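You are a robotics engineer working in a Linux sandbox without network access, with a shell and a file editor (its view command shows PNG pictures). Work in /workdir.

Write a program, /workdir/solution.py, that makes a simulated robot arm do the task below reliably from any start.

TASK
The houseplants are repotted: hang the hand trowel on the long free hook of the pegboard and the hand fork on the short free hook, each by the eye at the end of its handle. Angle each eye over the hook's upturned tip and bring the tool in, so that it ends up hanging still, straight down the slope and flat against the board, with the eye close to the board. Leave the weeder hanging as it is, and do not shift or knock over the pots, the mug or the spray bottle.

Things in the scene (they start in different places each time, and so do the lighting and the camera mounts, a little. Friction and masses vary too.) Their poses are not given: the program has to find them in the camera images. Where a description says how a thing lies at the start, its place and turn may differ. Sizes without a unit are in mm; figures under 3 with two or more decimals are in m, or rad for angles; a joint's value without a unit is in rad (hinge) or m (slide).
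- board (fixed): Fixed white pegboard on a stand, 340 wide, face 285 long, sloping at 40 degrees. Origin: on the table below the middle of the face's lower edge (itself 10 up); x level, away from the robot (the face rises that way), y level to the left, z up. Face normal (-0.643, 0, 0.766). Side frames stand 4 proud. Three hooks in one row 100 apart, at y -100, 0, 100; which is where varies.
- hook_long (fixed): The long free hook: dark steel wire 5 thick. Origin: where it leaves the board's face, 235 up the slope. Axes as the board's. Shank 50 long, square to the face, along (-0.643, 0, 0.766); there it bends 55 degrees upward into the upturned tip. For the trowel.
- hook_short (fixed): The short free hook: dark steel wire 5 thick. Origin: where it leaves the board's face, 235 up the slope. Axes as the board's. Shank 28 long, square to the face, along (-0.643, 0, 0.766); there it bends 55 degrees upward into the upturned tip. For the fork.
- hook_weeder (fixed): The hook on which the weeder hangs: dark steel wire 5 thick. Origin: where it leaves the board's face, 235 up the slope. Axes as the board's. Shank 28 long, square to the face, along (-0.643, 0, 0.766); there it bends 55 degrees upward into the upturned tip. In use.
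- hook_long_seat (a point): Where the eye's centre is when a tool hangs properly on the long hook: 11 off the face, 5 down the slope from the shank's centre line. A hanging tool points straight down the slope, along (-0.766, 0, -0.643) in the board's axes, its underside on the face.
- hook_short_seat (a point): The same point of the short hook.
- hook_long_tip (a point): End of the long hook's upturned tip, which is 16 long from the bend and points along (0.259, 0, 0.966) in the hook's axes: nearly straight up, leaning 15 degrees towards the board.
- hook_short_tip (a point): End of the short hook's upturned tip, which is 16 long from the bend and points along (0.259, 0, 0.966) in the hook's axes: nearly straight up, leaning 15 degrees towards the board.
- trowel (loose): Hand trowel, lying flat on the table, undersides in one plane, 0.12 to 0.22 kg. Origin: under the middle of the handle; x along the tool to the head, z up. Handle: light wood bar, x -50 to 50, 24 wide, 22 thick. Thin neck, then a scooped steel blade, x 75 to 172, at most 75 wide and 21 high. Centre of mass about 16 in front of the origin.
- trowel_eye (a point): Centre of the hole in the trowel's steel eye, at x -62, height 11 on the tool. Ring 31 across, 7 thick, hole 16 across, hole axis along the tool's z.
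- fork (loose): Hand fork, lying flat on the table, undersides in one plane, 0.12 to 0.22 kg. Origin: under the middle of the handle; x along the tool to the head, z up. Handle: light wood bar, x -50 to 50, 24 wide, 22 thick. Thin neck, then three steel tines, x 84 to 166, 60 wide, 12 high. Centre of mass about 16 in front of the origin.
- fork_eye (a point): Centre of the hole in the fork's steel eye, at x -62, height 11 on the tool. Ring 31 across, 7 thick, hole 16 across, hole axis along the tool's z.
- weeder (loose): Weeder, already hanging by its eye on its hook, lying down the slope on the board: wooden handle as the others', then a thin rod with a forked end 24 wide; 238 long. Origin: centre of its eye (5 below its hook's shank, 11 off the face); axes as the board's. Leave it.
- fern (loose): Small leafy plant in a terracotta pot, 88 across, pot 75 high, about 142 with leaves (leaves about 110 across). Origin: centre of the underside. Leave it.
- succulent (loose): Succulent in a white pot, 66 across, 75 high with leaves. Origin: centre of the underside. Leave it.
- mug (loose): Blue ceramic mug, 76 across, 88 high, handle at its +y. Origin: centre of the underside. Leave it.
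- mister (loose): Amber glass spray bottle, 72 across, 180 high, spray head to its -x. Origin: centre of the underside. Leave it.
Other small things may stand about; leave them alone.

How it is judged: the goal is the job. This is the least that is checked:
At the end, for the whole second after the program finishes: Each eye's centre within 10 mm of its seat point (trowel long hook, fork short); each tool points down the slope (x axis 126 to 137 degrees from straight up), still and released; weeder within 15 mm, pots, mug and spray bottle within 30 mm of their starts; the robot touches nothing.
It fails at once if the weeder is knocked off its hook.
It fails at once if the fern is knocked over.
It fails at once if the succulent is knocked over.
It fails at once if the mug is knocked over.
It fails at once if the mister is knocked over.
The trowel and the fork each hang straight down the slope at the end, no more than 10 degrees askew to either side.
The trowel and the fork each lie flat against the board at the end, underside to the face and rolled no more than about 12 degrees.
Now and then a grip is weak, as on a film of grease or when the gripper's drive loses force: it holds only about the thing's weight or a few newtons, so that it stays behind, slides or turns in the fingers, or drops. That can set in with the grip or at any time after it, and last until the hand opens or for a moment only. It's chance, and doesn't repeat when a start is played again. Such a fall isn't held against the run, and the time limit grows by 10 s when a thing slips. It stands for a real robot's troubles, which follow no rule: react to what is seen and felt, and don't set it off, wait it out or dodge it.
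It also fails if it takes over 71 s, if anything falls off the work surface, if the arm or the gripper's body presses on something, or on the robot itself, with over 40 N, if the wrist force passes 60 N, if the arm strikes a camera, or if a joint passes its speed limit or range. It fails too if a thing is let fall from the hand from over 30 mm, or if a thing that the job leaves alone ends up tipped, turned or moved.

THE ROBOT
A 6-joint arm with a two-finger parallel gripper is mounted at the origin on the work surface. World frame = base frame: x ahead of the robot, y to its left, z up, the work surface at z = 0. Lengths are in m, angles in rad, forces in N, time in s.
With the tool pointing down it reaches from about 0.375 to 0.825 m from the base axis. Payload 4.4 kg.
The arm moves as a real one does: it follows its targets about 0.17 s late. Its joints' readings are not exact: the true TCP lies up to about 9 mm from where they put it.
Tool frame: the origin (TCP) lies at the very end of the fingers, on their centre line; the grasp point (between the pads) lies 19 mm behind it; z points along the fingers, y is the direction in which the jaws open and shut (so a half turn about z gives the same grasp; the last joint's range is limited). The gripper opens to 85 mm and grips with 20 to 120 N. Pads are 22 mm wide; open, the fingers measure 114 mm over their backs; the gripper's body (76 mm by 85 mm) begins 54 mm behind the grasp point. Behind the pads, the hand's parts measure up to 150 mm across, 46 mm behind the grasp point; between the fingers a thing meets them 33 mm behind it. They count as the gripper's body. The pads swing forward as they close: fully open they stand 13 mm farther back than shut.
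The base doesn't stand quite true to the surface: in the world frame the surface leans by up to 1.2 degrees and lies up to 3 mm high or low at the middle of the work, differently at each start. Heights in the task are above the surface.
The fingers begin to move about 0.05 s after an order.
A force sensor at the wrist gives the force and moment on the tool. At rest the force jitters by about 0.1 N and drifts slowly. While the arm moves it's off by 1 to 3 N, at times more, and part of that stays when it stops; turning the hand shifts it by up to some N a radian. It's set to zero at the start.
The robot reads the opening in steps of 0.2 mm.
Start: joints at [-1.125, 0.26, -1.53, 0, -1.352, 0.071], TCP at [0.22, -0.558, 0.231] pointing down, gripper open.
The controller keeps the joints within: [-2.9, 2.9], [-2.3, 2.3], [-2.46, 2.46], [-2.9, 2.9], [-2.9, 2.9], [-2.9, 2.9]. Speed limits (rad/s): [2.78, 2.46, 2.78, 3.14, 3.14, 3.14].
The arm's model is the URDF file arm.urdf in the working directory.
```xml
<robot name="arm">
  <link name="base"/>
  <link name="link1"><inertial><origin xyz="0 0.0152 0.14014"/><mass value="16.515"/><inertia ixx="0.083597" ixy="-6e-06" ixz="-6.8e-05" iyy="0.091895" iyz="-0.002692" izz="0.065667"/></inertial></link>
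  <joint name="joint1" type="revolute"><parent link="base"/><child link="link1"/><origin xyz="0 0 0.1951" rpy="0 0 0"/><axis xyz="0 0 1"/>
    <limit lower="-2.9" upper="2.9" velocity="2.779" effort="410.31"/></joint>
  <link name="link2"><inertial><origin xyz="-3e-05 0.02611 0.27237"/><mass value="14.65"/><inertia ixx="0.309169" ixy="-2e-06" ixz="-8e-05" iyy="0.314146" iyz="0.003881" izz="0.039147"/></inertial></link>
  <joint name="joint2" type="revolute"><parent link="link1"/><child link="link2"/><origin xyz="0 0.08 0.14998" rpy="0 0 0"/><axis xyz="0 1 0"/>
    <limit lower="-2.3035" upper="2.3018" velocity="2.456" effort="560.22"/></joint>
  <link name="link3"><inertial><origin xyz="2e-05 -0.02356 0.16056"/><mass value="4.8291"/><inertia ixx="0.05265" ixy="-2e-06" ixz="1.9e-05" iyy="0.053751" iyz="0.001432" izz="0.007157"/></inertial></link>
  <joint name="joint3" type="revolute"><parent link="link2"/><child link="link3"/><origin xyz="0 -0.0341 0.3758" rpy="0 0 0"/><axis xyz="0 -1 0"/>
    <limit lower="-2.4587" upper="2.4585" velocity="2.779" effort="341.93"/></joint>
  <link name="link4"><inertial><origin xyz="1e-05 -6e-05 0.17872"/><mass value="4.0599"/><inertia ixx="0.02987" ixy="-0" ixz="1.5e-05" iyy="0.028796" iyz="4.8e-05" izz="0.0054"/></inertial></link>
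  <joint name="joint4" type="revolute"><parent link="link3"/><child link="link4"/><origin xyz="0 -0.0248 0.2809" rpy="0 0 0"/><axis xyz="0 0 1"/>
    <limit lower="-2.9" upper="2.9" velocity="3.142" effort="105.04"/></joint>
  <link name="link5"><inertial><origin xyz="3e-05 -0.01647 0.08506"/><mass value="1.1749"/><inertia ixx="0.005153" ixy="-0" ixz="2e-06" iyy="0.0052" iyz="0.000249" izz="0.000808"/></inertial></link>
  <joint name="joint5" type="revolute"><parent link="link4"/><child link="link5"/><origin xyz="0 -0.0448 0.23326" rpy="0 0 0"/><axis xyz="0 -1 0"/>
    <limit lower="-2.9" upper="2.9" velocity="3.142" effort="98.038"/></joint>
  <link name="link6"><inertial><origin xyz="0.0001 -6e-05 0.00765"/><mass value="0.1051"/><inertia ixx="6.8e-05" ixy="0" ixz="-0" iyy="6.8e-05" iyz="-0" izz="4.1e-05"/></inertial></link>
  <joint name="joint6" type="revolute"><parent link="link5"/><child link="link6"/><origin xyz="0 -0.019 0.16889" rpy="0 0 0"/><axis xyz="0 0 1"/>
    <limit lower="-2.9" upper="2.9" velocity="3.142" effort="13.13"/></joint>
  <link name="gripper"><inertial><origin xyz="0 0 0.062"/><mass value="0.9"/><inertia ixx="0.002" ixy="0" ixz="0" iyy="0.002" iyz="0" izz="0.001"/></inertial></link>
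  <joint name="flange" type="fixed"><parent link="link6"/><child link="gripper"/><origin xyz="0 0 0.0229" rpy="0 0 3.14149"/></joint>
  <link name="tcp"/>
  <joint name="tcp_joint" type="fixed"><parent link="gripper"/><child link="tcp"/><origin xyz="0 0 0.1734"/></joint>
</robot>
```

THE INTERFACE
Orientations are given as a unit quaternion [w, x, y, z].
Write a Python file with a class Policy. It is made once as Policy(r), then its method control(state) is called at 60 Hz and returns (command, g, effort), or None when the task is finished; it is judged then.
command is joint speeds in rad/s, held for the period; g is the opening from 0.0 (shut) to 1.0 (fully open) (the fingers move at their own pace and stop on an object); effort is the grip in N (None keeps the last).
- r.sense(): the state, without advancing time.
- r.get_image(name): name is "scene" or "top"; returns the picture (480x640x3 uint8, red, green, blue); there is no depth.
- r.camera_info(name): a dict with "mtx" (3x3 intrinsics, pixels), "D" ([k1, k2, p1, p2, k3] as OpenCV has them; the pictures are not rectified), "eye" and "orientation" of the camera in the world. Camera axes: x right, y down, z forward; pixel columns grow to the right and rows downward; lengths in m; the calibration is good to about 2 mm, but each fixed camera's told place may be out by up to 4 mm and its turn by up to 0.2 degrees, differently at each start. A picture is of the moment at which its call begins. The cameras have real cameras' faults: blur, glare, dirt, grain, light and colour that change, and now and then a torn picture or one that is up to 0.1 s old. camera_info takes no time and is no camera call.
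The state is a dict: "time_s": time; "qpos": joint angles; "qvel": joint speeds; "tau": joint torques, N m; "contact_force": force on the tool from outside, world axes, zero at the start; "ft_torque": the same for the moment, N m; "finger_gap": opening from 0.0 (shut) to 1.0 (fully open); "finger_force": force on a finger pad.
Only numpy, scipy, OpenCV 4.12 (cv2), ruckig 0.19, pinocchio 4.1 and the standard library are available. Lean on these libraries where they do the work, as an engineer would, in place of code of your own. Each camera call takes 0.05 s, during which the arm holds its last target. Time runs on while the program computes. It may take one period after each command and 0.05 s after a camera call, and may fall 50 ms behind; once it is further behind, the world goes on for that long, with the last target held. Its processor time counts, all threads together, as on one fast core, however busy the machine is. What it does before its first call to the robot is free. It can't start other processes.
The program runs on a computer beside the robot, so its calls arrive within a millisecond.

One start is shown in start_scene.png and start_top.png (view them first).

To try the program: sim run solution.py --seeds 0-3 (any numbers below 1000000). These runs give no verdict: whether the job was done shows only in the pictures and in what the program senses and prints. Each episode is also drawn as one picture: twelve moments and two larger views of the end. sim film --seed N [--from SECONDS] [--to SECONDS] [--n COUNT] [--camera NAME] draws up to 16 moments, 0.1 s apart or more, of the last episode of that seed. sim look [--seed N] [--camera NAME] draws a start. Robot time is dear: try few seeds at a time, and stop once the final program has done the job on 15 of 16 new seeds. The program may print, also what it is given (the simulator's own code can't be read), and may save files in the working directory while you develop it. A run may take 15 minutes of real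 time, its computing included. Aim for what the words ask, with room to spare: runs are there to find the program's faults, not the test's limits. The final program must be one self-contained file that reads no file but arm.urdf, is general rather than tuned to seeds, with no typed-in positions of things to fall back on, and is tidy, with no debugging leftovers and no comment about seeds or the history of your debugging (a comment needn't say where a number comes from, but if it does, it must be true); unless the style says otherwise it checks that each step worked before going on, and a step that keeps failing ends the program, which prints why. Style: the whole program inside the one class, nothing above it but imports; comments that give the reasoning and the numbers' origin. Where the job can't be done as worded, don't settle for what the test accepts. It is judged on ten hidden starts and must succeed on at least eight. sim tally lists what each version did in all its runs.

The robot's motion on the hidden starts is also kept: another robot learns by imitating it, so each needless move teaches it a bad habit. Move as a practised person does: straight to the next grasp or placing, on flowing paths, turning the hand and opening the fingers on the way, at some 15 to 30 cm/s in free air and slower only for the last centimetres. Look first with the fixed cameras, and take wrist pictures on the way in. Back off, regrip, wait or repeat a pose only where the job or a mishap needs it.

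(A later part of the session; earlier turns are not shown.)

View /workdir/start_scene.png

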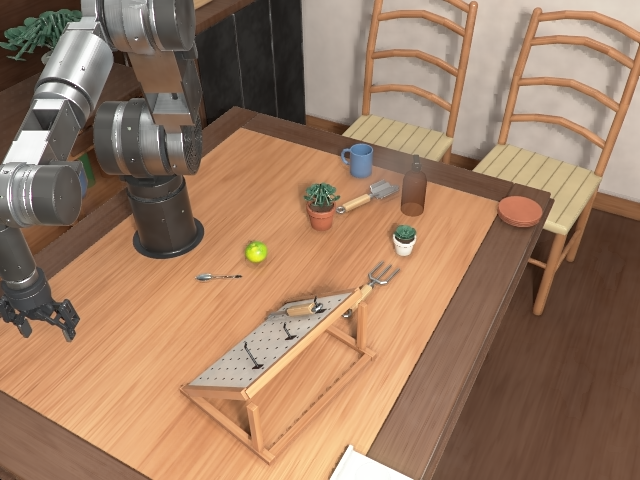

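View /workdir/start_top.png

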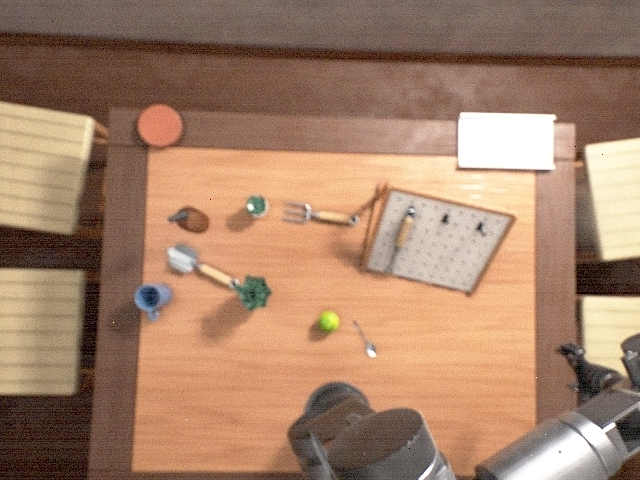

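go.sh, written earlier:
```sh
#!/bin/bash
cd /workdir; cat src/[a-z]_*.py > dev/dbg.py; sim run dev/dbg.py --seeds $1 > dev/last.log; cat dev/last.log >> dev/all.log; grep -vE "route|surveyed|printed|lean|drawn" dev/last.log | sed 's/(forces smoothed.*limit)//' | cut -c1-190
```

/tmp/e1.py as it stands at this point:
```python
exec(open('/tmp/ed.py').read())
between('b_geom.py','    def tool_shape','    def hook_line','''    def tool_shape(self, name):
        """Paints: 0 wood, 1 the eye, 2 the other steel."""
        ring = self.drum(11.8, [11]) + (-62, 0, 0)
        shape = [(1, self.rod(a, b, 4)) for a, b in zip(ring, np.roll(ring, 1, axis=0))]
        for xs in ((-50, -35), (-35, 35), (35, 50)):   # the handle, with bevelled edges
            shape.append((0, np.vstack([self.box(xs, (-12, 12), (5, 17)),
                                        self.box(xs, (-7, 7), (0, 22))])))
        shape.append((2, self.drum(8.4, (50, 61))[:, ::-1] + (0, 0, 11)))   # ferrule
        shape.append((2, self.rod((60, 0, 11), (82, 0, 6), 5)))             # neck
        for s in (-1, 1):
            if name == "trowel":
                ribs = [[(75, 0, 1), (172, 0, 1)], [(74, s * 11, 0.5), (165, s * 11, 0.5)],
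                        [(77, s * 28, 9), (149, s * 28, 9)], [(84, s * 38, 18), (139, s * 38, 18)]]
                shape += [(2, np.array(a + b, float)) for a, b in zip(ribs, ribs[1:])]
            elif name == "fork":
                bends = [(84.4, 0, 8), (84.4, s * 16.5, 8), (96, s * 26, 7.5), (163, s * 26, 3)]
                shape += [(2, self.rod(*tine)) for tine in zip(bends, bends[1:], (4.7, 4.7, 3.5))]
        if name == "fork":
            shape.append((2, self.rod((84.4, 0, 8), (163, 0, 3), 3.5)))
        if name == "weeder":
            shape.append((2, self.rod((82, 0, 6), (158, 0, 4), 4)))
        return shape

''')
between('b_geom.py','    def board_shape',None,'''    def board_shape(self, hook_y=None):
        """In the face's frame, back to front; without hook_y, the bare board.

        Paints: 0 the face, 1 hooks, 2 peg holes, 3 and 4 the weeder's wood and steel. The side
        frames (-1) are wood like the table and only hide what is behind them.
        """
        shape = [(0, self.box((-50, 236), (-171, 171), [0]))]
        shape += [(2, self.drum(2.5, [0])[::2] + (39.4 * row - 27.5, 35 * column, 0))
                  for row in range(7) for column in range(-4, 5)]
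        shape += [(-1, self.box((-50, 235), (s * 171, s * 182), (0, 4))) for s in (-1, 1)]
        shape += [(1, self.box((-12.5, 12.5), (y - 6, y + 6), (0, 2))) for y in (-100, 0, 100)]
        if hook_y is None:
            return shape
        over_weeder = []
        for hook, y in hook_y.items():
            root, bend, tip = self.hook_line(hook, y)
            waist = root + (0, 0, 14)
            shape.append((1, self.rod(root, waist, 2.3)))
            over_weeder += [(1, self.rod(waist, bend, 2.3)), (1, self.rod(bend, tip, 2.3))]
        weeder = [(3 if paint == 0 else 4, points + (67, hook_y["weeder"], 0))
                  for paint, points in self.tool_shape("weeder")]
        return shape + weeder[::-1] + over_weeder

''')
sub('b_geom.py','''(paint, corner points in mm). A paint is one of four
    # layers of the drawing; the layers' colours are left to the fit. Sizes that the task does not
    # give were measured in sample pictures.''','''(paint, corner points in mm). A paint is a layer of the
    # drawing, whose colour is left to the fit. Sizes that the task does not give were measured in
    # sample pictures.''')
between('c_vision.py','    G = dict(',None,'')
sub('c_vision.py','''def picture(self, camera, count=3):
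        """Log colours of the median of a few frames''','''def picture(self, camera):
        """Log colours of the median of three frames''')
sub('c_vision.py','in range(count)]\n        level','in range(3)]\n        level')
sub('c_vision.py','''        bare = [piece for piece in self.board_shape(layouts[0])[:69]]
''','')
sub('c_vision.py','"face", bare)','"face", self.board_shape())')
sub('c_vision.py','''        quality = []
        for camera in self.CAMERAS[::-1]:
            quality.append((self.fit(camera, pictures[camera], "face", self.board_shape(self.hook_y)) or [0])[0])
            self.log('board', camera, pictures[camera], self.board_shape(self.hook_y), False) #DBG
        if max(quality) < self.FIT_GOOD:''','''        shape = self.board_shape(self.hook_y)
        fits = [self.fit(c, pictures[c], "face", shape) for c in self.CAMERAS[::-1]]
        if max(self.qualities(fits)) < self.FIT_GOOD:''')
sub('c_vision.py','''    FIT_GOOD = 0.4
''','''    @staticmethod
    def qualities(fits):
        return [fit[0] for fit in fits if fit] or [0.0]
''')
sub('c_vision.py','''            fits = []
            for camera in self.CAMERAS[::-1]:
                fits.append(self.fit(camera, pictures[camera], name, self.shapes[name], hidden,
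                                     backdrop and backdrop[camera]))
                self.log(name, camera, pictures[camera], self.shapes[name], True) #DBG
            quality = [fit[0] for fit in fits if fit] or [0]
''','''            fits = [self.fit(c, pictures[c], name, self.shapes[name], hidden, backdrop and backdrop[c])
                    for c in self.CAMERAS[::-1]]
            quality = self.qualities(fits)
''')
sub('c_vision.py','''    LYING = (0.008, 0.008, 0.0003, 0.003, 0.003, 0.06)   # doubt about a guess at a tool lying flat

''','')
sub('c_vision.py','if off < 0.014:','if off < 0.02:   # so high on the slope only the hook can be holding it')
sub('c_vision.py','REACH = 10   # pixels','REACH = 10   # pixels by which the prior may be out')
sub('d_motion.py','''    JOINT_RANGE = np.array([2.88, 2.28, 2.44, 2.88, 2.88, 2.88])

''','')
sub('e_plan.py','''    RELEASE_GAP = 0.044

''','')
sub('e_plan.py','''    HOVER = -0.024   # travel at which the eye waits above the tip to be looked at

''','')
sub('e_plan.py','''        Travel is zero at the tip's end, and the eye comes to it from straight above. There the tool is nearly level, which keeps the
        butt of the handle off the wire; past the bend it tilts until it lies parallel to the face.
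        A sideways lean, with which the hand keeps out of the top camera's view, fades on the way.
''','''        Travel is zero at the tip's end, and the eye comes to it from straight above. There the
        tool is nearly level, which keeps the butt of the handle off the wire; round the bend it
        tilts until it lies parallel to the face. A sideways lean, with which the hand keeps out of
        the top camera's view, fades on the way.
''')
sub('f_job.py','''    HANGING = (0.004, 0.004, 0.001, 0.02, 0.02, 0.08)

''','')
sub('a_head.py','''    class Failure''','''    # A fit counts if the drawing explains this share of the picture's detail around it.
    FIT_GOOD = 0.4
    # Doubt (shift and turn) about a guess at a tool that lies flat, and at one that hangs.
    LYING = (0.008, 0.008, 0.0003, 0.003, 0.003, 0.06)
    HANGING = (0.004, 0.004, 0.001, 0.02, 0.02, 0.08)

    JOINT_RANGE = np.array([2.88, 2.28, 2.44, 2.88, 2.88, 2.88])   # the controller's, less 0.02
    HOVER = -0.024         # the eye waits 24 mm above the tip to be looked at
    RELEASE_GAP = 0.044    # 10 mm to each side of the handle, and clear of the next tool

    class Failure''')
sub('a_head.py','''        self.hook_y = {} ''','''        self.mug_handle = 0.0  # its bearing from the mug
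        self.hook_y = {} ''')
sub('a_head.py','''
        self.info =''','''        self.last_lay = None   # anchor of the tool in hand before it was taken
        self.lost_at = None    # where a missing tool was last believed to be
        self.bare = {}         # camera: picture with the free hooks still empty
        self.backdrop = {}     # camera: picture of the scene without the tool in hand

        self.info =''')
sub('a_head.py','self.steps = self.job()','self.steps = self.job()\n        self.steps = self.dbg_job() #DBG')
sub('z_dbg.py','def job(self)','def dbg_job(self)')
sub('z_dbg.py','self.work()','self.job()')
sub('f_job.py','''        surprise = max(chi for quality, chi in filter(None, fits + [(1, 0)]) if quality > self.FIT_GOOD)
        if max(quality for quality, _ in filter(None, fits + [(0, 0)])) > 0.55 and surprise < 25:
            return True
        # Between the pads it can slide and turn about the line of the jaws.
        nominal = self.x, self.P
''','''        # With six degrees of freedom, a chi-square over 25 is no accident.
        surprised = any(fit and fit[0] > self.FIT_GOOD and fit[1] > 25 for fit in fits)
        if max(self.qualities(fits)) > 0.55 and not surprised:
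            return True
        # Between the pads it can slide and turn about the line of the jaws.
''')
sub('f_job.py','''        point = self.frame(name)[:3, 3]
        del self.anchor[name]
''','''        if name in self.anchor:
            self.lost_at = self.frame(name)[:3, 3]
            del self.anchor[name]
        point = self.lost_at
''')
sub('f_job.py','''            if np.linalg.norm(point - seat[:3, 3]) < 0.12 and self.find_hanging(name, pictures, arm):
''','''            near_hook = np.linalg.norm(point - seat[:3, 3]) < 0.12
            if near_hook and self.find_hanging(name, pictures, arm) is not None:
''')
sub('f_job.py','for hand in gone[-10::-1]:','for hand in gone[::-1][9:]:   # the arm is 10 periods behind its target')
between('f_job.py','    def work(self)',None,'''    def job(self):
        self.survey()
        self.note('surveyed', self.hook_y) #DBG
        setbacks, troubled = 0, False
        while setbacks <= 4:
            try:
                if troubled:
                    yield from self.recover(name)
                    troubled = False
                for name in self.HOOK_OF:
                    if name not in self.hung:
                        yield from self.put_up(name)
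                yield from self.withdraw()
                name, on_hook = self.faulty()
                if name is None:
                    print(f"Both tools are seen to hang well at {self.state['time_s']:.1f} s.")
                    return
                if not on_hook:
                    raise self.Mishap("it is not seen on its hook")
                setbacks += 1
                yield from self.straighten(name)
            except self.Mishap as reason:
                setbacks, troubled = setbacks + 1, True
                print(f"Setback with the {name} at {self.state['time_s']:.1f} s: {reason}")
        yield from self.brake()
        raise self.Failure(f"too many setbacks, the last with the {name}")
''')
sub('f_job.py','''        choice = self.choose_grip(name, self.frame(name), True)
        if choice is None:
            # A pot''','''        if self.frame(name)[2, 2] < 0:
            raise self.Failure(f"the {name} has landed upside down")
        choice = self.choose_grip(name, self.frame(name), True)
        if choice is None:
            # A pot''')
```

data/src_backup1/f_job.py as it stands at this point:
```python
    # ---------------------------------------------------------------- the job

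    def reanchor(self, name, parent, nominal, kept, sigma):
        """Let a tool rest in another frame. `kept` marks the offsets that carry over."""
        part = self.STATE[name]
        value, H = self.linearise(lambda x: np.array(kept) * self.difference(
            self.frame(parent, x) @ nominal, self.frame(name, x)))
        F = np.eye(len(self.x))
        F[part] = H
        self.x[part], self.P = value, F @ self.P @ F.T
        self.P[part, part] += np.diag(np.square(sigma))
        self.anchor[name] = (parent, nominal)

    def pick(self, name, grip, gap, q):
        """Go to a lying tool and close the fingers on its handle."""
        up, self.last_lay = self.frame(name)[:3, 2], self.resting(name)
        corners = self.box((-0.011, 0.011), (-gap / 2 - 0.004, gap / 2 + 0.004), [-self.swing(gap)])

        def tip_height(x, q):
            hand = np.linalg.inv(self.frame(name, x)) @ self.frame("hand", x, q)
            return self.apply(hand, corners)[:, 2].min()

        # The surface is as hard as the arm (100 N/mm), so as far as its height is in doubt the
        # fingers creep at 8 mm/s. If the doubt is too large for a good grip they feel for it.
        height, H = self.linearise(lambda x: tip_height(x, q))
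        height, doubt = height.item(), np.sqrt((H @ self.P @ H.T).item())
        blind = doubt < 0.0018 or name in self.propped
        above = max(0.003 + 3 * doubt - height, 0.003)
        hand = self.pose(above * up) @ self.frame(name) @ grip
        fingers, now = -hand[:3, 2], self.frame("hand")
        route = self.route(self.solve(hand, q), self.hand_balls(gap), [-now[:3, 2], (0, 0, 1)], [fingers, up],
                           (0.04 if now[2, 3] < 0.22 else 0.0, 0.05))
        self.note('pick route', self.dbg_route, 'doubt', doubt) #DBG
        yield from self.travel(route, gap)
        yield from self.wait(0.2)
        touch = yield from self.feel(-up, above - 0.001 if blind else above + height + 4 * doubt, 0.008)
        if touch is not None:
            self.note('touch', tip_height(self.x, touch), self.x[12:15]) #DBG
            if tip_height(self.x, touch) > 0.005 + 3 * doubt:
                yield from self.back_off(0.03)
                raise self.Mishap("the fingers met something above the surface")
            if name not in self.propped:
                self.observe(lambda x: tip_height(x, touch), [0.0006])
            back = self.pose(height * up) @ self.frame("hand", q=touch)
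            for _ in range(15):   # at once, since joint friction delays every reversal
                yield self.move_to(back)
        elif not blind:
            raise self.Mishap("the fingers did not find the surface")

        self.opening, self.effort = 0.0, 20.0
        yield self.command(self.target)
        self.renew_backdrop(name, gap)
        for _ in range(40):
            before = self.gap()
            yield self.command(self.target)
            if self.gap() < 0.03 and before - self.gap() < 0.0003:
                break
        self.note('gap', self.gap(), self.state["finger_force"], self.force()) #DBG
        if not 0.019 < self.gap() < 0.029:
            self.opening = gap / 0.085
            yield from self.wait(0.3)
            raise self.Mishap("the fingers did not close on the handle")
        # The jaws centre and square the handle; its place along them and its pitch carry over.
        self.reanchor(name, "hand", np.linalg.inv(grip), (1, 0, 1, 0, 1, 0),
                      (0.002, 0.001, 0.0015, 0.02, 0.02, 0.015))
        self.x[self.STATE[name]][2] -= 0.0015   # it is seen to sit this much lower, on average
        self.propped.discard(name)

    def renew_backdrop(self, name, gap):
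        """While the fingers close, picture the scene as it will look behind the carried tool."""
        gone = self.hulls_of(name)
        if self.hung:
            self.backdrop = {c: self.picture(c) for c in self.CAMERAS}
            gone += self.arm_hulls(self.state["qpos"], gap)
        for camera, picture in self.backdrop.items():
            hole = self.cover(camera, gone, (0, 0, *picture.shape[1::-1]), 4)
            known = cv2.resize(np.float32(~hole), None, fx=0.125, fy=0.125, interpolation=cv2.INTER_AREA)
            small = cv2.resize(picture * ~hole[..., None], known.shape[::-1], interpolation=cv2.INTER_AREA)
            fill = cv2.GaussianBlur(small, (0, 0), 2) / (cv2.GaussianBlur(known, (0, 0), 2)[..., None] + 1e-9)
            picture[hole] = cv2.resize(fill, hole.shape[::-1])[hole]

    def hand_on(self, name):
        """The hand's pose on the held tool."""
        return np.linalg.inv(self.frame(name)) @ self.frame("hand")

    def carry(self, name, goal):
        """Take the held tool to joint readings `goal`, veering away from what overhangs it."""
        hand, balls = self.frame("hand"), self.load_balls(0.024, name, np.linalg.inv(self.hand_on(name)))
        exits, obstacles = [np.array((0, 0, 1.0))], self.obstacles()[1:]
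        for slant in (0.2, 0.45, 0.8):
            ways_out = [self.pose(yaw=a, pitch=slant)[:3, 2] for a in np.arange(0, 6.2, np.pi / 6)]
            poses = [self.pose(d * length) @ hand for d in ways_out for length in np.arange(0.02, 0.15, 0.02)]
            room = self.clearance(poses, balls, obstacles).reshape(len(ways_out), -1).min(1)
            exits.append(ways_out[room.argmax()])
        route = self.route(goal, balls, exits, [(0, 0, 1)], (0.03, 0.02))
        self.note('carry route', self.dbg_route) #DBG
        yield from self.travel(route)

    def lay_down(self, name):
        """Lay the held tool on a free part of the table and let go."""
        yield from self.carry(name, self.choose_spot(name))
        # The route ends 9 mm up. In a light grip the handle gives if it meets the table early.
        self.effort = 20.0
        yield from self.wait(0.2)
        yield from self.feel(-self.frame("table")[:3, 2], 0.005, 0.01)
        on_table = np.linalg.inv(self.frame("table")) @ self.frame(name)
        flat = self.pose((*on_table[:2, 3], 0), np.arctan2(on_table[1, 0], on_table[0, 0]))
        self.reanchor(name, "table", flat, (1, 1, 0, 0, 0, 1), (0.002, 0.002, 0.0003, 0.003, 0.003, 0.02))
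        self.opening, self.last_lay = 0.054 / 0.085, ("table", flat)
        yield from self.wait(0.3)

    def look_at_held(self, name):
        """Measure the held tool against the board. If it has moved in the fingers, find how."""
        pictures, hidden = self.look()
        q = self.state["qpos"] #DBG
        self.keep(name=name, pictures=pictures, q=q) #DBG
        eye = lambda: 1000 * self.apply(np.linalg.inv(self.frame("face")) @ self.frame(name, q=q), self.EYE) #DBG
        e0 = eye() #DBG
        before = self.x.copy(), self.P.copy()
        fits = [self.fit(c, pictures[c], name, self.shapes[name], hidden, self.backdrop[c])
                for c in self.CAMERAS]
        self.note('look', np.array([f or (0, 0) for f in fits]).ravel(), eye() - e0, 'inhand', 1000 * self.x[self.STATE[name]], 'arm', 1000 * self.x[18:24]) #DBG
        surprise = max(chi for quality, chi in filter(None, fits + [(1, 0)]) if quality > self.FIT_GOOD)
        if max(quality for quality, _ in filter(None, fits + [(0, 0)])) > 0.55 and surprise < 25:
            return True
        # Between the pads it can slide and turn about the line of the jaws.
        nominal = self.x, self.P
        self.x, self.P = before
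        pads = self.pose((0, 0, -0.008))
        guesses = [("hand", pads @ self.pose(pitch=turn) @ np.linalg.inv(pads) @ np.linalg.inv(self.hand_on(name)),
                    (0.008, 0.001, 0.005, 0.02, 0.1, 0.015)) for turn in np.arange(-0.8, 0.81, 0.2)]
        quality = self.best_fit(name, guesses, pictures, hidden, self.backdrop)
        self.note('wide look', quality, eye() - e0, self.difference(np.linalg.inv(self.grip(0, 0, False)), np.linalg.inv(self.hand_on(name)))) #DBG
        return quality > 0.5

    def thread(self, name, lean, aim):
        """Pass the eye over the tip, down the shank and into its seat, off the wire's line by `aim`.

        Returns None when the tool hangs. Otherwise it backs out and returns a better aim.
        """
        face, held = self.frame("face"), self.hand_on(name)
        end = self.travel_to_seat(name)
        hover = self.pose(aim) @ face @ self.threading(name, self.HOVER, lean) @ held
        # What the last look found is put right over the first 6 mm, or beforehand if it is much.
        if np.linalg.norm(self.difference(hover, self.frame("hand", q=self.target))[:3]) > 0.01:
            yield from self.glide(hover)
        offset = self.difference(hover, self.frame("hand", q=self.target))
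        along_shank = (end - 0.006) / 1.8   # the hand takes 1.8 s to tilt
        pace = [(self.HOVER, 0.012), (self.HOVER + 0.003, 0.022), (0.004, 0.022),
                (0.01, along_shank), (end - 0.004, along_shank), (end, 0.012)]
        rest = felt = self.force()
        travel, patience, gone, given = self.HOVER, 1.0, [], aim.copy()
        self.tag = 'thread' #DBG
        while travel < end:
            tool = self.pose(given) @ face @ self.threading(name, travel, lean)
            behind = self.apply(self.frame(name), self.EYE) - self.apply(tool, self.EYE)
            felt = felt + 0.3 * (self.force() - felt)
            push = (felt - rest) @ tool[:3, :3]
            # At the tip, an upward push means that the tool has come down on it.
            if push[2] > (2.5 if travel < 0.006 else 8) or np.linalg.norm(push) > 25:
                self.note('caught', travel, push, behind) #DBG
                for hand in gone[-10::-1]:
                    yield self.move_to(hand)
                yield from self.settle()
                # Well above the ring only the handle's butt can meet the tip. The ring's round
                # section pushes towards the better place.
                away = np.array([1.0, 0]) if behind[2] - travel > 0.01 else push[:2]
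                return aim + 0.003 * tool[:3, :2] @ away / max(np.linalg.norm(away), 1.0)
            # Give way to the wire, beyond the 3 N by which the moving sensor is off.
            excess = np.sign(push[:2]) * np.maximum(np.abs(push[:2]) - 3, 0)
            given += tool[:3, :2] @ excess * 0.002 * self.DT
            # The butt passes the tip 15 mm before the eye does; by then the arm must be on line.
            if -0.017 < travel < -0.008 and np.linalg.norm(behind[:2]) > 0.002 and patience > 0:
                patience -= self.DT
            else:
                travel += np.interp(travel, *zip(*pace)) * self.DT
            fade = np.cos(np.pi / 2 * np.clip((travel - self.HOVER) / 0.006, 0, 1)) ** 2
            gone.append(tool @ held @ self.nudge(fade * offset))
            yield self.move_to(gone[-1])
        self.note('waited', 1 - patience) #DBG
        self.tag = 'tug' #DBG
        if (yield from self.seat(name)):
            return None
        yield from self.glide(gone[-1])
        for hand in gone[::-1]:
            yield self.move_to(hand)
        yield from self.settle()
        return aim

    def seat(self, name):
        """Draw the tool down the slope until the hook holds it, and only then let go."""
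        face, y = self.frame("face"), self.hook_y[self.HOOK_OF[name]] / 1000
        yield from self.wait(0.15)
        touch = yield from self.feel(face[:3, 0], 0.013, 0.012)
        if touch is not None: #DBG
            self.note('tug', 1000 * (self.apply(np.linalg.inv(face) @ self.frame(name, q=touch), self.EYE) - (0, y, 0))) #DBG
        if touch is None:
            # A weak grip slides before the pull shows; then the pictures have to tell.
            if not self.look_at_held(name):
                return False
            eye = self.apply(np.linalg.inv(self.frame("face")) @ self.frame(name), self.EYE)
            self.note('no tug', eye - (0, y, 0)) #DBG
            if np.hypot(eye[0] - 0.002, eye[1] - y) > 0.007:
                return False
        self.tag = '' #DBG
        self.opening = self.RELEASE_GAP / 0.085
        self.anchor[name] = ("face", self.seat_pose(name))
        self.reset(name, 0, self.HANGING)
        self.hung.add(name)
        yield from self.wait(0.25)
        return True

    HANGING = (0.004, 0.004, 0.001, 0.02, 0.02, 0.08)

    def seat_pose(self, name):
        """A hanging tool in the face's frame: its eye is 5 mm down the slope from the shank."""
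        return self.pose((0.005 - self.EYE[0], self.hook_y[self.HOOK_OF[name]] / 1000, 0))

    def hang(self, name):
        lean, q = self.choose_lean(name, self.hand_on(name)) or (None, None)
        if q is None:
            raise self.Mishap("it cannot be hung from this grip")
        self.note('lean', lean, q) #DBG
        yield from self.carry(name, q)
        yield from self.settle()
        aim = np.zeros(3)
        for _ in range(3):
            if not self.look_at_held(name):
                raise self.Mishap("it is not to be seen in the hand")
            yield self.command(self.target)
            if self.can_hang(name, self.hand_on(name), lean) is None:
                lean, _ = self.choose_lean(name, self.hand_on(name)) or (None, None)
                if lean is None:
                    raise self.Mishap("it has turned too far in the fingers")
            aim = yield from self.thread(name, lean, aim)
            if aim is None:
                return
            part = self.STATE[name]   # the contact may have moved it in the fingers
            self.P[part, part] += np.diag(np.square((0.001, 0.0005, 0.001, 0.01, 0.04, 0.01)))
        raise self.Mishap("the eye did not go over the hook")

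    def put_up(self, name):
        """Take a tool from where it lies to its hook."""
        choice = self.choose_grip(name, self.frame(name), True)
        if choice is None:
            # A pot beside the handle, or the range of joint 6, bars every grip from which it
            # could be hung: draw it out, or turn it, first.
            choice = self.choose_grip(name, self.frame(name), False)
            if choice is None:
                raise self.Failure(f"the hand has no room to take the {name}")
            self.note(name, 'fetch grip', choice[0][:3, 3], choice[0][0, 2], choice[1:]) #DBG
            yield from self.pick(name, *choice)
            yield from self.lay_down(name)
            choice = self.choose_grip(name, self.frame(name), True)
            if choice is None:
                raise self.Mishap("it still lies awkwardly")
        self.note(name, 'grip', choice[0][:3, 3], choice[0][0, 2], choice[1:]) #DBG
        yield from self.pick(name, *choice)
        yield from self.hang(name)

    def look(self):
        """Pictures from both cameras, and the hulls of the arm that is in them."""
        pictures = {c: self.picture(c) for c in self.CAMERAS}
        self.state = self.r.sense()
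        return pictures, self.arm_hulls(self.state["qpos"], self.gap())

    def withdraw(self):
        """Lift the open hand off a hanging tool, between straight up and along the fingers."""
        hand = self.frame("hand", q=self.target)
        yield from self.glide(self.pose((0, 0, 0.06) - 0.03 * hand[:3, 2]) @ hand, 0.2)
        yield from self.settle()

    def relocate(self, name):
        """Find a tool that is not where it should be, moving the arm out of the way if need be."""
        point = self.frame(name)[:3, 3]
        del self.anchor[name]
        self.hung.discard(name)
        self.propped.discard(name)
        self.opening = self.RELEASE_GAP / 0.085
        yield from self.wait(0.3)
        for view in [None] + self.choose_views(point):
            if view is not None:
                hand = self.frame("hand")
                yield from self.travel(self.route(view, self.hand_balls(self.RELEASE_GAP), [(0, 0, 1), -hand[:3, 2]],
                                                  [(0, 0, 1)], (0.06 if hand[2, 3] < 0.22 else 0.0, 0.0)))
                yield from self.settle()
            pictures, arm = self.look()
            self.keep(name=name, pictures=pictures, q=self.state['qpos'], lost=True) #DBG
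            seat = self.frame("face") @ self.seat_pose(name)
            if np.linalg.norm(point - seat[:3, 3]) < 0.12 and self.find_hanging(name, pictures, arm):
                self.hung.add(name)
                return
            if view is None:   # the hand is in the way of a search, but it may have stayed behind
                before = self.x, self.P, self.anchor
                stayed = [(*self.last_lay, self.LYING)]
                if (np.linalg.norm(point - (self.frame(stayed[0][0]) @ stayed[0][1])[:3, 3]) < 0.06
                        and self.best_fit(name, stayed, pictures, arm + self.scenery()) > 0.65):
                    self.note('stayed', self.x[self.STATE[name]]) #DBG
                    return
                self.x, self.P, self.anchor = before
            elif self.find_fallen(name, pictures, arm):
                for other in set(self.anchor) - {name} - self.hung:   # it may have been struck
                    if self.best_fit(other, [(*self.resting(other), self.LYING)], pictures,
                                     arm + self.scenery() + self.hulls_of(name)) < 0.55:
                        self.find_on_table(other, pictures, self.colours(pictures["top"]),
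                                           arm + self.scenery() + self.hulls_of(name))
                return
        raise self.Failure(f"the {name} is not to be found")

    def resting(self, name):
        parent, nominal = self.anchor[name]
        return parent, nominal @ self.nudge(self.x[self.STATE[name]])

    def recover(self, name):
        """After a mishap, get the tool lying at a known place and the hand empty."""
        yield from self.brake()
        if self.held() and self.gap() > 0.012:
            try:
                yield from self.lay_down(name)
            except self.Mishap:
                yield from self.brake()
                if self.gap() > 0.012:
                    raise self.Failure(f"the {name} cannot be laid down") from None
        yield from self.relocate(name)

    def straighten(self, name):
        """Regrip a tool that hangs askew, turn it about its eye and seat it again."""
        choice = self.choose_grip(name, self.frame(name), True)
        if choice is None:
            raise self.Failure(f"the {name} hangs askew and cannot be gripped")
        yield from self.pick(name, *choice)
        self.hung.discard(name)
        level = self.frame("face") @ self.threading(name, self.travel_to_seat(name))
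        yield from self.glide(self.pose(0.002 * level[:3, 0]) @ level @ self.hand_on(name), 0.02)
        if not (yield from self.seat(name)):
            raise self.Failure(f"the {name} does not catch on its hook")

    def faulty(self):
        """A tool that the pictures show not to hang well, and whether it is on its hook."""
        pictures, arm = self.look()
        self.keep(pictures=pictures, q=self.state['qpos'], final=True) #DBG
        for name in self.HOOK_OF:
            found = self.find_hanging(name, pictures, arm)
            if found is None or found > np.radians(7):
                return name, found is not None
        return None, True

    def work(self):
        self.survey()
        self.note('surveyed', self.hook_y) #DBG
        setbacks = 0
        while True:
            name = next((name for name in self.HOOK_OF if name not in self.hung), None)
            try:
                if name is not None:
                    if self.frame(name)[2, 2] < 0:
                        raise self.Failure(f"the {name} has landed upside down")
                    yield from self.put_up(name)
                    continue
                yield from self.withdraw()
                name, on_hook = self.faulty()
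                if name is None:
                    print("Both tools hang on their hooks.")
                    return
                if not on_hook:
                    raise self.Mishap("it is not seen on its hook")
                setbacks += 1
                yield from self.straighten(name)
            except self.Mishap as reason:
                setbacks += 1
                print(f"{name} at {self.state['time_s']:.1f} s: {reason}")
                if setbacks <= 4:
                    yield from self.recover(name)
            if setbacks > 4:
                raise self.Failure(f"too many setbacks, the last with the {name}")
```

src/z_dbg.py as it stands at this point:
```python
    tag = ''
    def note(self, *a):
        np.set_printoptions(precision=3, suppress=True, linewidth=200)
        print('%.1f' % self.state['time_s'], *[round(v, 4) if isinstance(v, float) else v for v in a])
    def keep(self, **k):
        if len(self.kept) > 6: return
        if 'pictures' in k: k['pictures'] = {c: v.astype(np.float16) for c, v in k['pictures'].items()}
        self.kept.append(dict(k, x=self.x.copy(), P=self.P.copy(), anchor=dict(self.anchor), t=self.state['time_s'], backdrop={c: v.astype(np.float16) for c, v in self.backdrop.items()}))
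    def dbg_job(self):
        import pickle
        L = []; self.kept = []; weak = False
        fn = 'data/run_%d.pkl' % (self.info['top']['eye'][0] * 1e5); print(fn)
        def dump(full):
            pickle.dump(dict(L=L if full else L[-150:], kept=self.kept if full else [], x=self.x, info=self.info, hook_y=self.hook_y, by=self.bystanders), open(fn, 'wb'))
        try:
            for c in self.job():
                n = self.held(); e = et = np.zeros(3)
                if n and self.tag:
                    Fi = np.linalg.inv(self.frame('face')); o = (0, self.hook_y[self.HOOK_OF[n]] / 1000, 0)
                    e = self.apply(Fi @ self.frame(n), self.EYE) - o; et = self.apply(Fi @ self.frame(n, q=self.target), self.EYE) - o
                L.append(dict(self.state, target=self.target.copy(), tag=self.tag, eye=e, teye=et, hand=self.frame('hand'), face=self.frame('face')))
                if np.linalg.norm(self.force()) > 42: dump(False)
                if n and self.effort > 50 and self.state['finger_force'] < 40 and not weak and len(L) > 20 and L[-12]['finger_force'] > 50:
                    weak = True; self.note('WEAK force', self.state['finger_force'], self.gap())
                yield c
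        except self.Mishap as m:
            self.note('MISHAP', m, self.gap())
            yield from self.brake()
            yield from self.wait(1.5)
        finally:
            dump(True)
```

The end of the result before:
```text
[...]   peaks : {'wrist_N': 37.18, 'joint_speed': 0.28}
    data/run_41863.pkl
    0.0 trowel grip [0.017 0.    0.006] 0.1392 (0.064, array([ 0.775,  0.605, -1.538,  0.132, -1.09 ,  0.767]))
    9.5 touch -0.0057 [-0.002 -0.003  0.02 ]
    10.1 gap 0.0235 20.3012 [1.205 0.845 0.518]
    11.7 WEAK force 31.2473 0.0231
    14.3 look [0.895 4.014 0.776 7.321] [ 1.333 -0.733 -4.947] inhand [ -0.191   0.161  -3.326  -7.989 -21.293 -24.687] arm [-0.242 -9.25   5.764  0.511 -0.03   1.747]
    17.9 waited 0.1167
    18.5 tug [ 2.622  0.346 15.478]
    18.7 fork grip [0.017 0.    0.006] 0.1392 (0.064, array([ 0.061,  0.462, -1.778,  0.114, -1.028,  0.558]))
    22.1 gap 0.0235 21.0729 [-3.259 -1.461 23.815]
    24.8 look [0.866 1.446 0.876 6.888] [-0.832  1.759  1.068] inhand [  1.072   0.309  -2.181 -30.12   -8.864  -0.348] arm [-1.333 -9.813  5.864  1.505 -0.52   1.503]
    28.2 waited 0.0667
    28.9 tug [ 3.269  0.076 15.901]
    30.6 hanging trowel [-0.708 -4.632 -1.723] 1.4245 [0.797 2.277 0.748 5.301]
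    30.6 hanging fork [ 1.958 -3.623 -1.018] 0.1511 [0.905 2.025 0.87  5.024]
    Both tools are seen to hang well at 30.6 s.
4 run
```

```bash
cd /workdir; grep drawn dev/last.log; ls -t pics | head -5; export OMP_NUM_THREADS=1; python3 - <<'EOF'
import pickle
for f in (44365,43643): 
    d=pickle.load(open(f'data/run_{f}.pkl','rb')); print([(k.get('final'),k.get('lost')) for k in d['kept']])
EOF
python3 dev/kv.py 44365:-1 43643:-1
```

View /workdir/pics/z.png

```text
seed 9 drawn, picture: /workdir/pics/film_104_9.png
seed 11 drawn, picture: /workdir/pics/film_104_11.png
seed 14 drawn, picture: /workdir/pics/film_104_14.png
seed 15 drawn, picture: /workdir/pics/film_104_15.png
film_104_15.png
film_104_14.png
film_104_11.png
film_104_9.png
z.png
[(None, None), (None, True), (None, True), (None, None), (True, None)]
[(None, None), (None, None), (True, None)]
```

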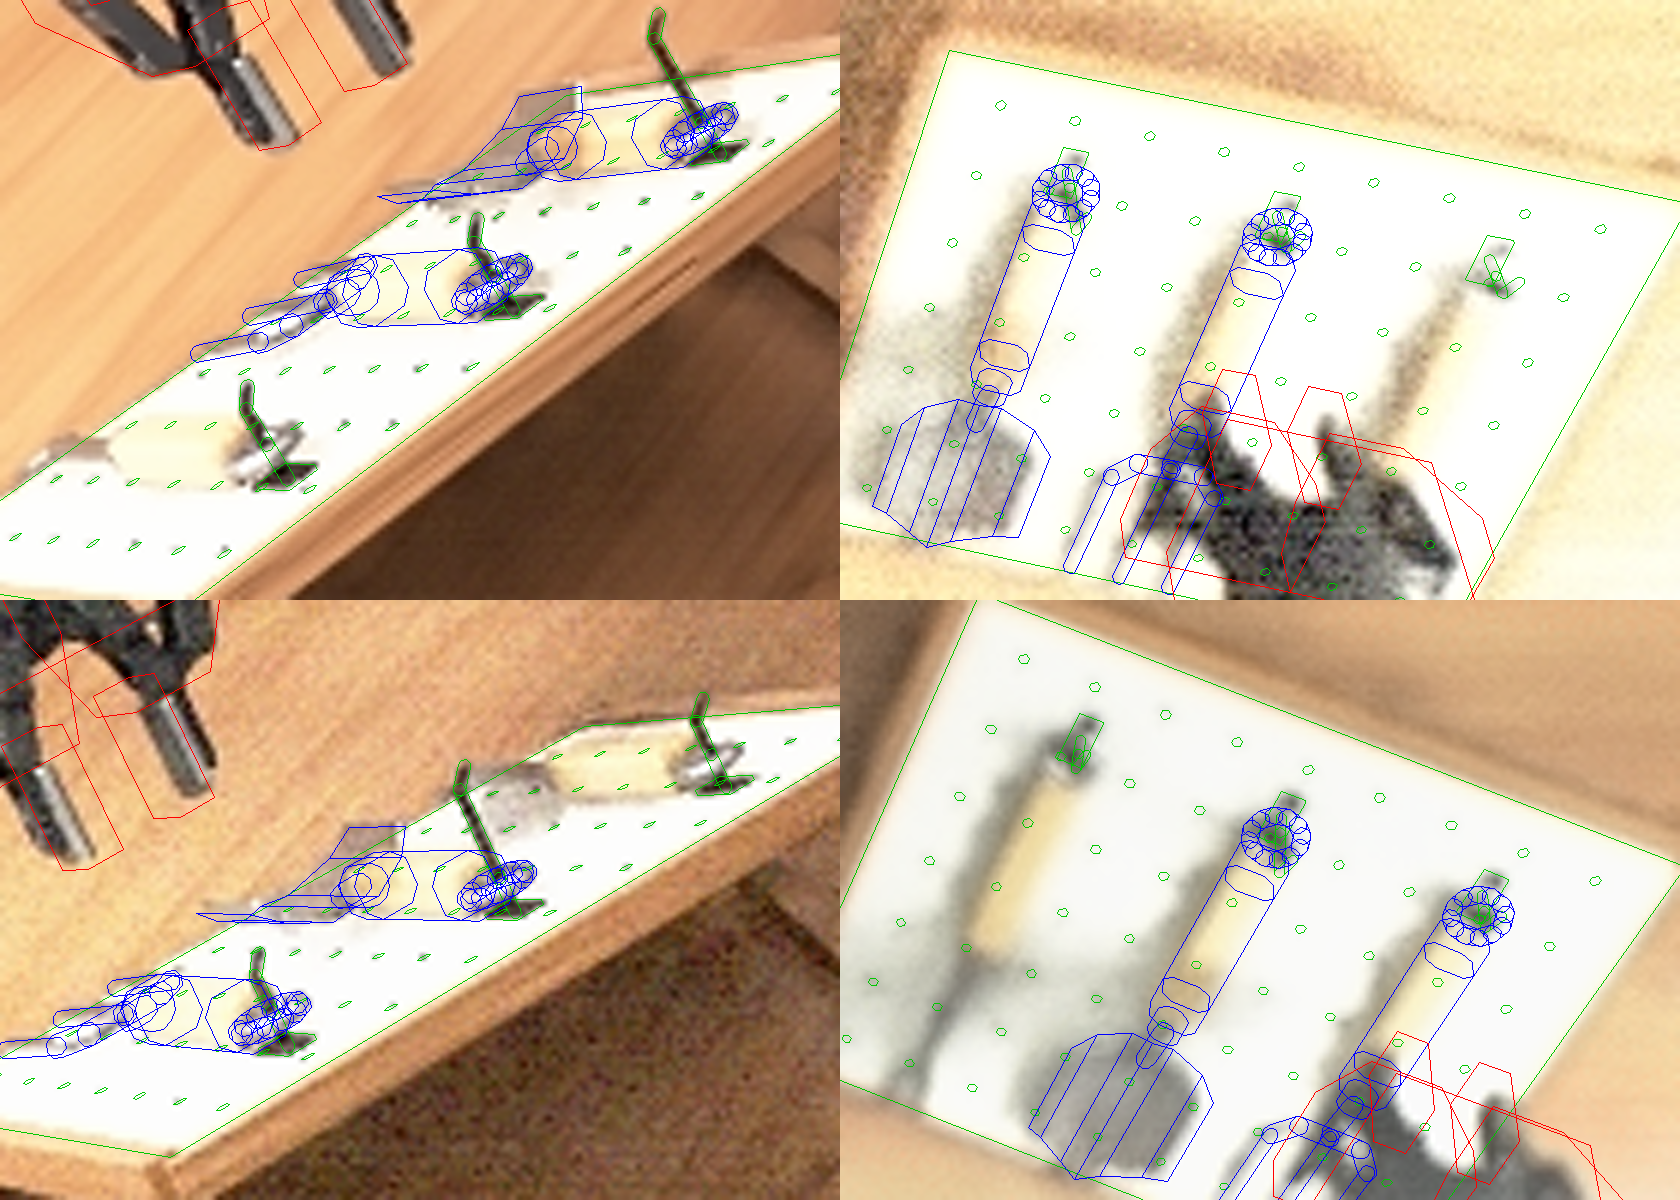

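```bash
cd /workdir; python3 - <<'EOF'
import pickle,numpy as np
np.set_printoptions(precision=2,suppress=True,linewidth=200)
for f,t0,t1 in ((41863,20.9,22.7),(44365,30.2,31.2)):
    d=pickle.load(open(f'data/run_{f}.pkl','rb'))
    L=d['L'];F=np.array([np.linalg.norm(l['contact_force']) for l in L]);print('peak',F.max(),L[F.argmax()]['time_s'])
    for l in L[::2]:
        if t0<l['time_s']<t1: print('%.2f'%l['time_s'],l['hand'][:3,3]*1000,'%.1f'%(85*l['finger_gap']),'%.1f'%l['finger_force'],np.array(l['contact_force']),np.array(l['ft_torque']))
EOF
```

```text
peak 37.62695502285917 22.35
20.93 [533.24  22.99  29.64] 64.1 0.0 [0.67 0.19 0.31] [-0.05 -0.1  -0.01]
20.96 [533.87  23.39  26.34] 64.1 0.0 [1.05 0.56 0.33] [-0.05 -0.12 -0.01]
20.99 [533.85  23.74  22.84] 64.1 0.0 [0.97 1.19 0.69] [-0.06 -0.13 -0.  ]
21.02 [533.2   24.05  19.27] 64.1 0.0 [0.77 1.55 0.05] [-0.06 -0.11 -0.  ]
21.06 [532.04  24.31  15.81] 64.1 0.0 [ 0.9  -0.25 -0.03] [-0.06 -0.1   0.  ]
21.09 [530.63  24.52  12.66] 64.1 0.0 [ 0.08 -0.63 -1.09] [-0.07 -0.09  0.01]
21.12 [529.24  24.68  10.02] 64.1 0.0 [-0.78 -0.75 -1.19] [-0.06 -0.09  0.  ]
21.16 [528.07  24.8    7.98] 64.1 0.0 [-1.43 -1.19 -0.19] [-0.07 -0.08 -0.  ]
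21.19 [527.29  24.9    6.59] 64.1 0.0 [-0.4  -0.42  0.2 ] [-0.08 -0.08 -0.01]
21.23 [526.93  25.     5.83] 64.1 0.0 [-0.24  0.02 -0.77] [-0.07 -0.08  0.01]
21.26 [526.99  25.09   5.61] 64.1 0.0 [-0.53  0.08  0.09] [-0.05 -0.08  0.  ]
21.29 [527.2   25.15   5.59] 64.1 0.0 [-0.02 -0.02  0.29] [-0.06 -0.09 -0.01]
21.32 [527.35  25.22   5.57] 64.1 0.0 [-0.21 -0.42  0.51] [-0.06 -0.1   0.  ]
21.36 [527.45  25.28   5.56] 64.1 0.0 [-0.1   0.1   0.23] [-0.08 -0.09 -0.  ]
21.39 [527.56  25.33   5.55] 64.1 0.0 [-0.16 -0.19  0.19] [-0.07 -0.09 -0.01]
21.43 [527.67  25.37   5.53] 64.1 0.0 [0.01 0.32 0.17] [-0.06 -0.08 -0.  ]
21.46 [527.81  25.41   5.51] 64.1 0.0 [-0.06 -0.07  0.19] [-0.07 -0.11 -0.01]
21.49 [527.97  25.44   5.5 ] 64.1 0.0 [-0.07  0.14  0.01] [-0.07 -0.09 -0.  ]
21.52 [528.12  25.48   5.47] 64.1 0.0 [-0.24  0.11  0.45] [-0.07 -0.09 -0.  ]
21.56 [528.29  25.51   5.45] 64.1 0.0 [0.1  0.15 0.29] [-0.07 -0.1  -0.01]
21.59 [528.45  25.54   5.43] 64.1 0.0 [ 0.08 -0.03 -0.03] [-0.07 -0.09 -0.  ]
21.62 [528.61  25.57   5.41] 64.1 0.0 [ 0.07 -0.16  0.33] [-0.06 -0.08  0.01]
21.66 [528.74  25.58   5.39] 64.1 0.0 [-0.02 -0.02  0.16] [-0.06 -0.12 -0.  ]
21.69 [528.83  25.6    5.39] 64.1 0.0 [-0.12 -0.27  0.39] [-0.08 -0.1   0.01]
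21.73 [528.89  25.61   5.39] 64.1 0.0 [0.17 0.13 0.2 ] [-0.07 -0.09  0.01]
21.76 [528.94  25.63   5.38] 64.1 0.0 [-0.24  0.08  0.2 ] [-0.06 -0.1  -0.01]
21.79 [528.96  25.63   5.37] 64.1 0.0 [-0.16  0.15  0.01] [-0.07 -0.1  -0.  ]
22.12 [528.94  25.63   5.18] 23.5 21.1 [-3.26 -1.46 23.82] [0.06 1.04 0.16]
22.23 [528.94  25.63   5.14] 23.5 22.7 [-2.82 -1.13 37.16] [0.32 1.15 0.16]
22.27 [528.94  25.62   5.14] 23.5 22.7 [-2.48 -1.57 37.3 ] [0.29 1.15 0.16]
22.30 [528.94  25.62   5.14] 23.5 22.7 [-2.51 -1.38 37.1 ] [0.31 1.16 0.14]
22.33 [528.94  25.62   5.14] 23.5 22.7 [-2.67 -1.35 37.48] [0.31 1.15 0.14]
22.37 [528.93  25.62   5.13] 23.5 22.7 [-2.75 -1.29 37.48] [0.31 1.16 0.14]
22.40 [528.93  25.63   5.13] 23.5 22.7 [-2.36 -1.21 37.51] [0.31 1.15 0.14]
22.43 [528.94  25.62   5.14] 23.5 22.7 [-2.51 -1.1  37.39] [0.31 1.15 0.14]
22.47 [528.93  25.62   5.16] 23.5 22.0 [-0.92 -1.57 30.01] [0.15 0.73 0.12]
22.50 [528.25  25.65   5.33] 23.5 19.9 [ 1.13 -0.08 -2.23] [-0.06 -0.19 -0.01]
22.53 [526.42  25.47   6.19] 23.5 19.9 [ 1.74  0.53 -0.87] [-0.03 -0.19 -0.02]
22.57 [524.13  24.73   7.83] 23.5 19.8 [ 0.96 -0.61 -1.79] [-0.03 -0.1  -0.01]
22.60 [522.56  23.35  10.8 ] 21.9 73.8 [ 0.07 -1.6  -3.21] [-0.07 -0.02  0.  ]
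22.63 [522.53  21.49  15.15] 21.9 73.8 [-1.08 -1.79 -3.45] [-0.08 -0.05  0.  ]
22.67 [523.9   19.26  20.72] 21.9 73.9 [-0.79 -0.55 -3.15] [-0.09 -0.1   0.  ]
peak 16.0170244297984 31.0833
30.22 [468.35 121.1    8.37] 64.1 0.0 [-0.08 -0.51  0.19] [-0.01 -0.01 -0.  ]
30.25 [468.42 121.16   8.3 ] 64.1 0.0 [-0.1  -0.1   0.24] [-0.01 -0.02 -0.01]
30.28 [468.5  121.23   8.24] 64.1 0.0 [ 0.33 -0.1  -0.04] [ 0.01 -0.03 -0.  ]
30.32 [468.56 121.27   8.19] 64.1 0.0 [ 0.13 -0.4  -0.08] [ 0.01 -0.   -0.  ]
30.35 [468.59 121.31   8.15] 64.1 0.0 [ 0.07 -0.32  0.1 ] [-0.01 -0.    0.  ]
30.38 [468.61 121.34   8.12] 64.1 0.0 [-0.14 -0.43 -0.02] [-0.   -0.01  0.  ]
30.42 [468.62 121.36   8.07] 64.1 0.0 [ 0.01 -0.67 -0.08] [ 0.   -0.01 -0.  ]
30.45 [468.57 121.35   7.93] 64.1 0.0 [-0.1  -0.55  0.38] [-0.   -0.03 -0.01]
30.78 [467.34 120.98   5.91] 23.5 20.7 [ 0.31 -1.33 13.49] [-0.27 -0.26 -0.  ]
30.90 [467.34 120.98   5.9 ] 23.5 21.0 [ 0.83 -0.82 15.48] [-0.15 -0.23 -0.01]
30.93 [467.35 120.98   5.9 ] 23.5 21.0 [ 0.71 -0.65 15.89] [-0.16 -0.22 -0.01]
30.97 [467.35 120.98   5.9 ] 23.5 21.0 [ 0.85 -0.62 15.7 ] [-0.15 -0.21  0.01]
31.00 [467.35 120.99   5.9 ] 23.5 21.0 [ 0.74 -0.93 15.85] [-0.14 -0.22  0.01]
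31.03 [467.34 120.98   5.91] 23.5 21.0 [ 0.71 -0.67 15.26] [-0.14 -0.22 -0.01]
31.07 [467.34 120.98   5.9 ] 23.5 21.0 [ 0.7  -0.68 15.52] [-0.16 -0.22 -0.  ]
31.10 [467.35 120.98   5.91] 23.5 20.9 [ 0.99 -0.67 14.42] [-0.17 -0.24 -0.01]
31.13 [467.32 121.     6.03] 23.5 19.8 [ 0.12 -0.05 -2.19] [ 0.03 -0.07 -0.01]
31.17 [466.53 120.66   6.77] 23.5 19.8 [-0.04  0.77 -2.13] [ 0.07 -0.11 -0.  ]
```

```bash
cd /workdir; cat > /tmp/e2.py <<'EOF'
exec(open('/tmp/ed.py').read())
sub('f_job.py',"above - 0.001 if blind else","above if blind else")
sub('f_job.py','''        self.opening, self.effort = 0.0, 20.0
        yield self.command(self.target)
''','''        # The pads swing forward as they close and would press the handle into the surface, unless
        # the arm is already on its way up, as it is after a touch.
        self.opening, self.effort = 0.0, 20.0
        yield self.move_to(self.pose(up * (0.002 if touch is None else 0)) @ self.frame("hand", q=self.target))
''')
sub('z_dbg.py','''                yield c
''','''                if self.DROP and n and not dropped:
                    seat = (self.frame('face') @ self.threading(n, self.HOVER))[:3, 3]
                    which, dist, tag = self.DROP[int(self.info['top']['eye'][0] * 1e5)]
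                    if n == which and self.effort > 50 and np.linalg.norm(self.frame(n)[:3, 3] - seat) < dist and self.tag == tag:
                        dropped = True; t0 = self.state['time_s']; self.note('FORCED DROP', self.frame(n)[:3, 3])
                if dropped and self.state['time_s'] < t0 + 0.25: c = (c[0], 0.33, 20.0)
                yield c
''')
sub('z_dbg.py',"weak = False\n","weak = dropped = False\n")
sub('z_dbg.py',"    tag = ''\n","    tag = ''\n    DROP = {41863: ('trowel', 0.12, ''), 41484: ('fork', 0.05, 'thread')}\n")
EOF
python3 /tmp/e2.py && dev/go.sh 11,15; grep drawn dev/last.log
```

```text
seed 11: ran (28.7 s, 2.87 s of it while the program computed)
  peaks : {'wrist_N': 16.13, 'joint_speed': 0.27}
    data/run_41484.pkl
    0.0 trowel grip [-0.035  0.     0.008] 0.2756 (0.064, array([ 0.627,  0.56 , -1.673, -0.081, -1.19 , -0.221]))
    8.4 touch -0.005 [-0.    -0.002 -0.004]
    9.0 gap 0.0235 19.6684 [1.623 1.448 5.451]
    12.8 look [0.848 2.231 0.278 0.232] [-1.46   4.103 -1.991] inhand [  1.036   0.382  -0.835   0.41  -20.489  -1.912] arm [ -4.864 -10.241   6.426  -2.217  -1.459  -0.159]
    16.4 waited 0.1833
    17.2 tug [ 6.748  0.106 15.026]
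    17.5 fork grip [-0.01   0.     0.004] 0.0 (0.064, array([ 0.843,  0.537, -1.686, -0.004, -0.937,  1.359]))
    22.7 gap 0.0235 19.7441 [1.207 0.612 6.126]
    Setback with the fork at 23.3 s: it slipped out of the fingers
    26.4 fallen [0.401 0.646 0.001] [ 0.08  -0.036 -1.187] 0.533
    26.4   side 0.423
    26.4   side 0.4269
    Stopped at 26.1 s: the fork has landed upside down
seed 15: ran (49.18 s, 4.92 s of it while the program computed)
  peaks : {'wrist_N': 18.39, 'joint_speed': 0.33}
    data/run_41863.pkl
    0.0 trowel grip [0.017 0.    0.006] 0.1392 (0.064, array([ 0.775,  0.605, -1.538,  0.132, -1.09 ,  0.767]))
    9.4 touch -0.0057 [-0.002 -0.003  0.02 ]
    10.1 gap 0.0235 20.3145 [1.042 0.845 0.675]
    Setback with the trowel at 10.6 s: it slipped out of the fingers
    14.0 fallen [0.456 0.422 0.001] [-0.063  0.005  3.053] 0.8343
    14.0   side 0.8549
    14.0   side 0.5999
    14.0 trowel grip [0.017 0.    0.006] 0.1392 (0.064, array([ 0.768,  0.605, -1.553,  0.133, -1.083,  0.768]))
    18.5 gap 0.0235 19.7631 [0.972 1.416 5.125]
    21.3 FORCED DROP [ 0.52  -0.186  0.227]
    21.4 WEAK force 22.6721 0.0235
    Setback with the trowel at 21.8 s: it slipped out of the fingers
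    24.5 fallen [ 0.302 -0.202  0.003] [ 0.292 -0.043  2.828] 0.6148
    24.5 trowel grip [0.017 0.    0.006] 0.1392 (0.064, array([-0.213,  0.123, -2.309, -0.304, -0.965,  0.315]))
    28.5 gap 0.0261 19.0384 [ 0.68   0.94  12.501]
    31.3 look [ 0.821  1.37   0.683 10.303] [ 1.795 -1.516 -0.157] inhand [  2.625  -0.02   -5.364 -47.849  25.29  -15.061] arm [-0.146 -9.074  6.783  1.721 -0.935  0.83 ]
    34.8 waited 0.05
    35.4 tug [ 3.935  0.445 15.486]
    35.7 fork grip [0.017 0.    0.006] 0.1392 (0.064, array([ 0.063,  0.462, -1.78 ,  0.112, -1.025,  0.563]))
    39.2 gap 0.0235 20.5321 [-1.21  -0.825 12.297]
    41.9 look [0.871 2.056 0.863 2.502] [1.813 2.04  1.049] inhand [ 2.357  0.832 -2.749 14.386 -0.4    0.186] arm [-1.23  -8.959  5.844 -0.038 -1.796  0.705]
    45.2 waited 0.0
    45.9 tug [ 4.287  0.111 15.402]
    47.6 hanging trowel [-0.554 -4.341 -1.615] 0.2192 [0.808 2.147 0.738 3.68 ]
    47.6 hanging fork [ 1.521 -3.453 -1.066] -0.3952 [0.902 1.613 0.857 3.782]
    Both tools are seen to hang well at 47.6 s.
2 run
seed 11 drawn, picture: /workdir/pics/film_106_11.png
seed 15 drawn, picture: /workdir/pics/film_106_15.png
```

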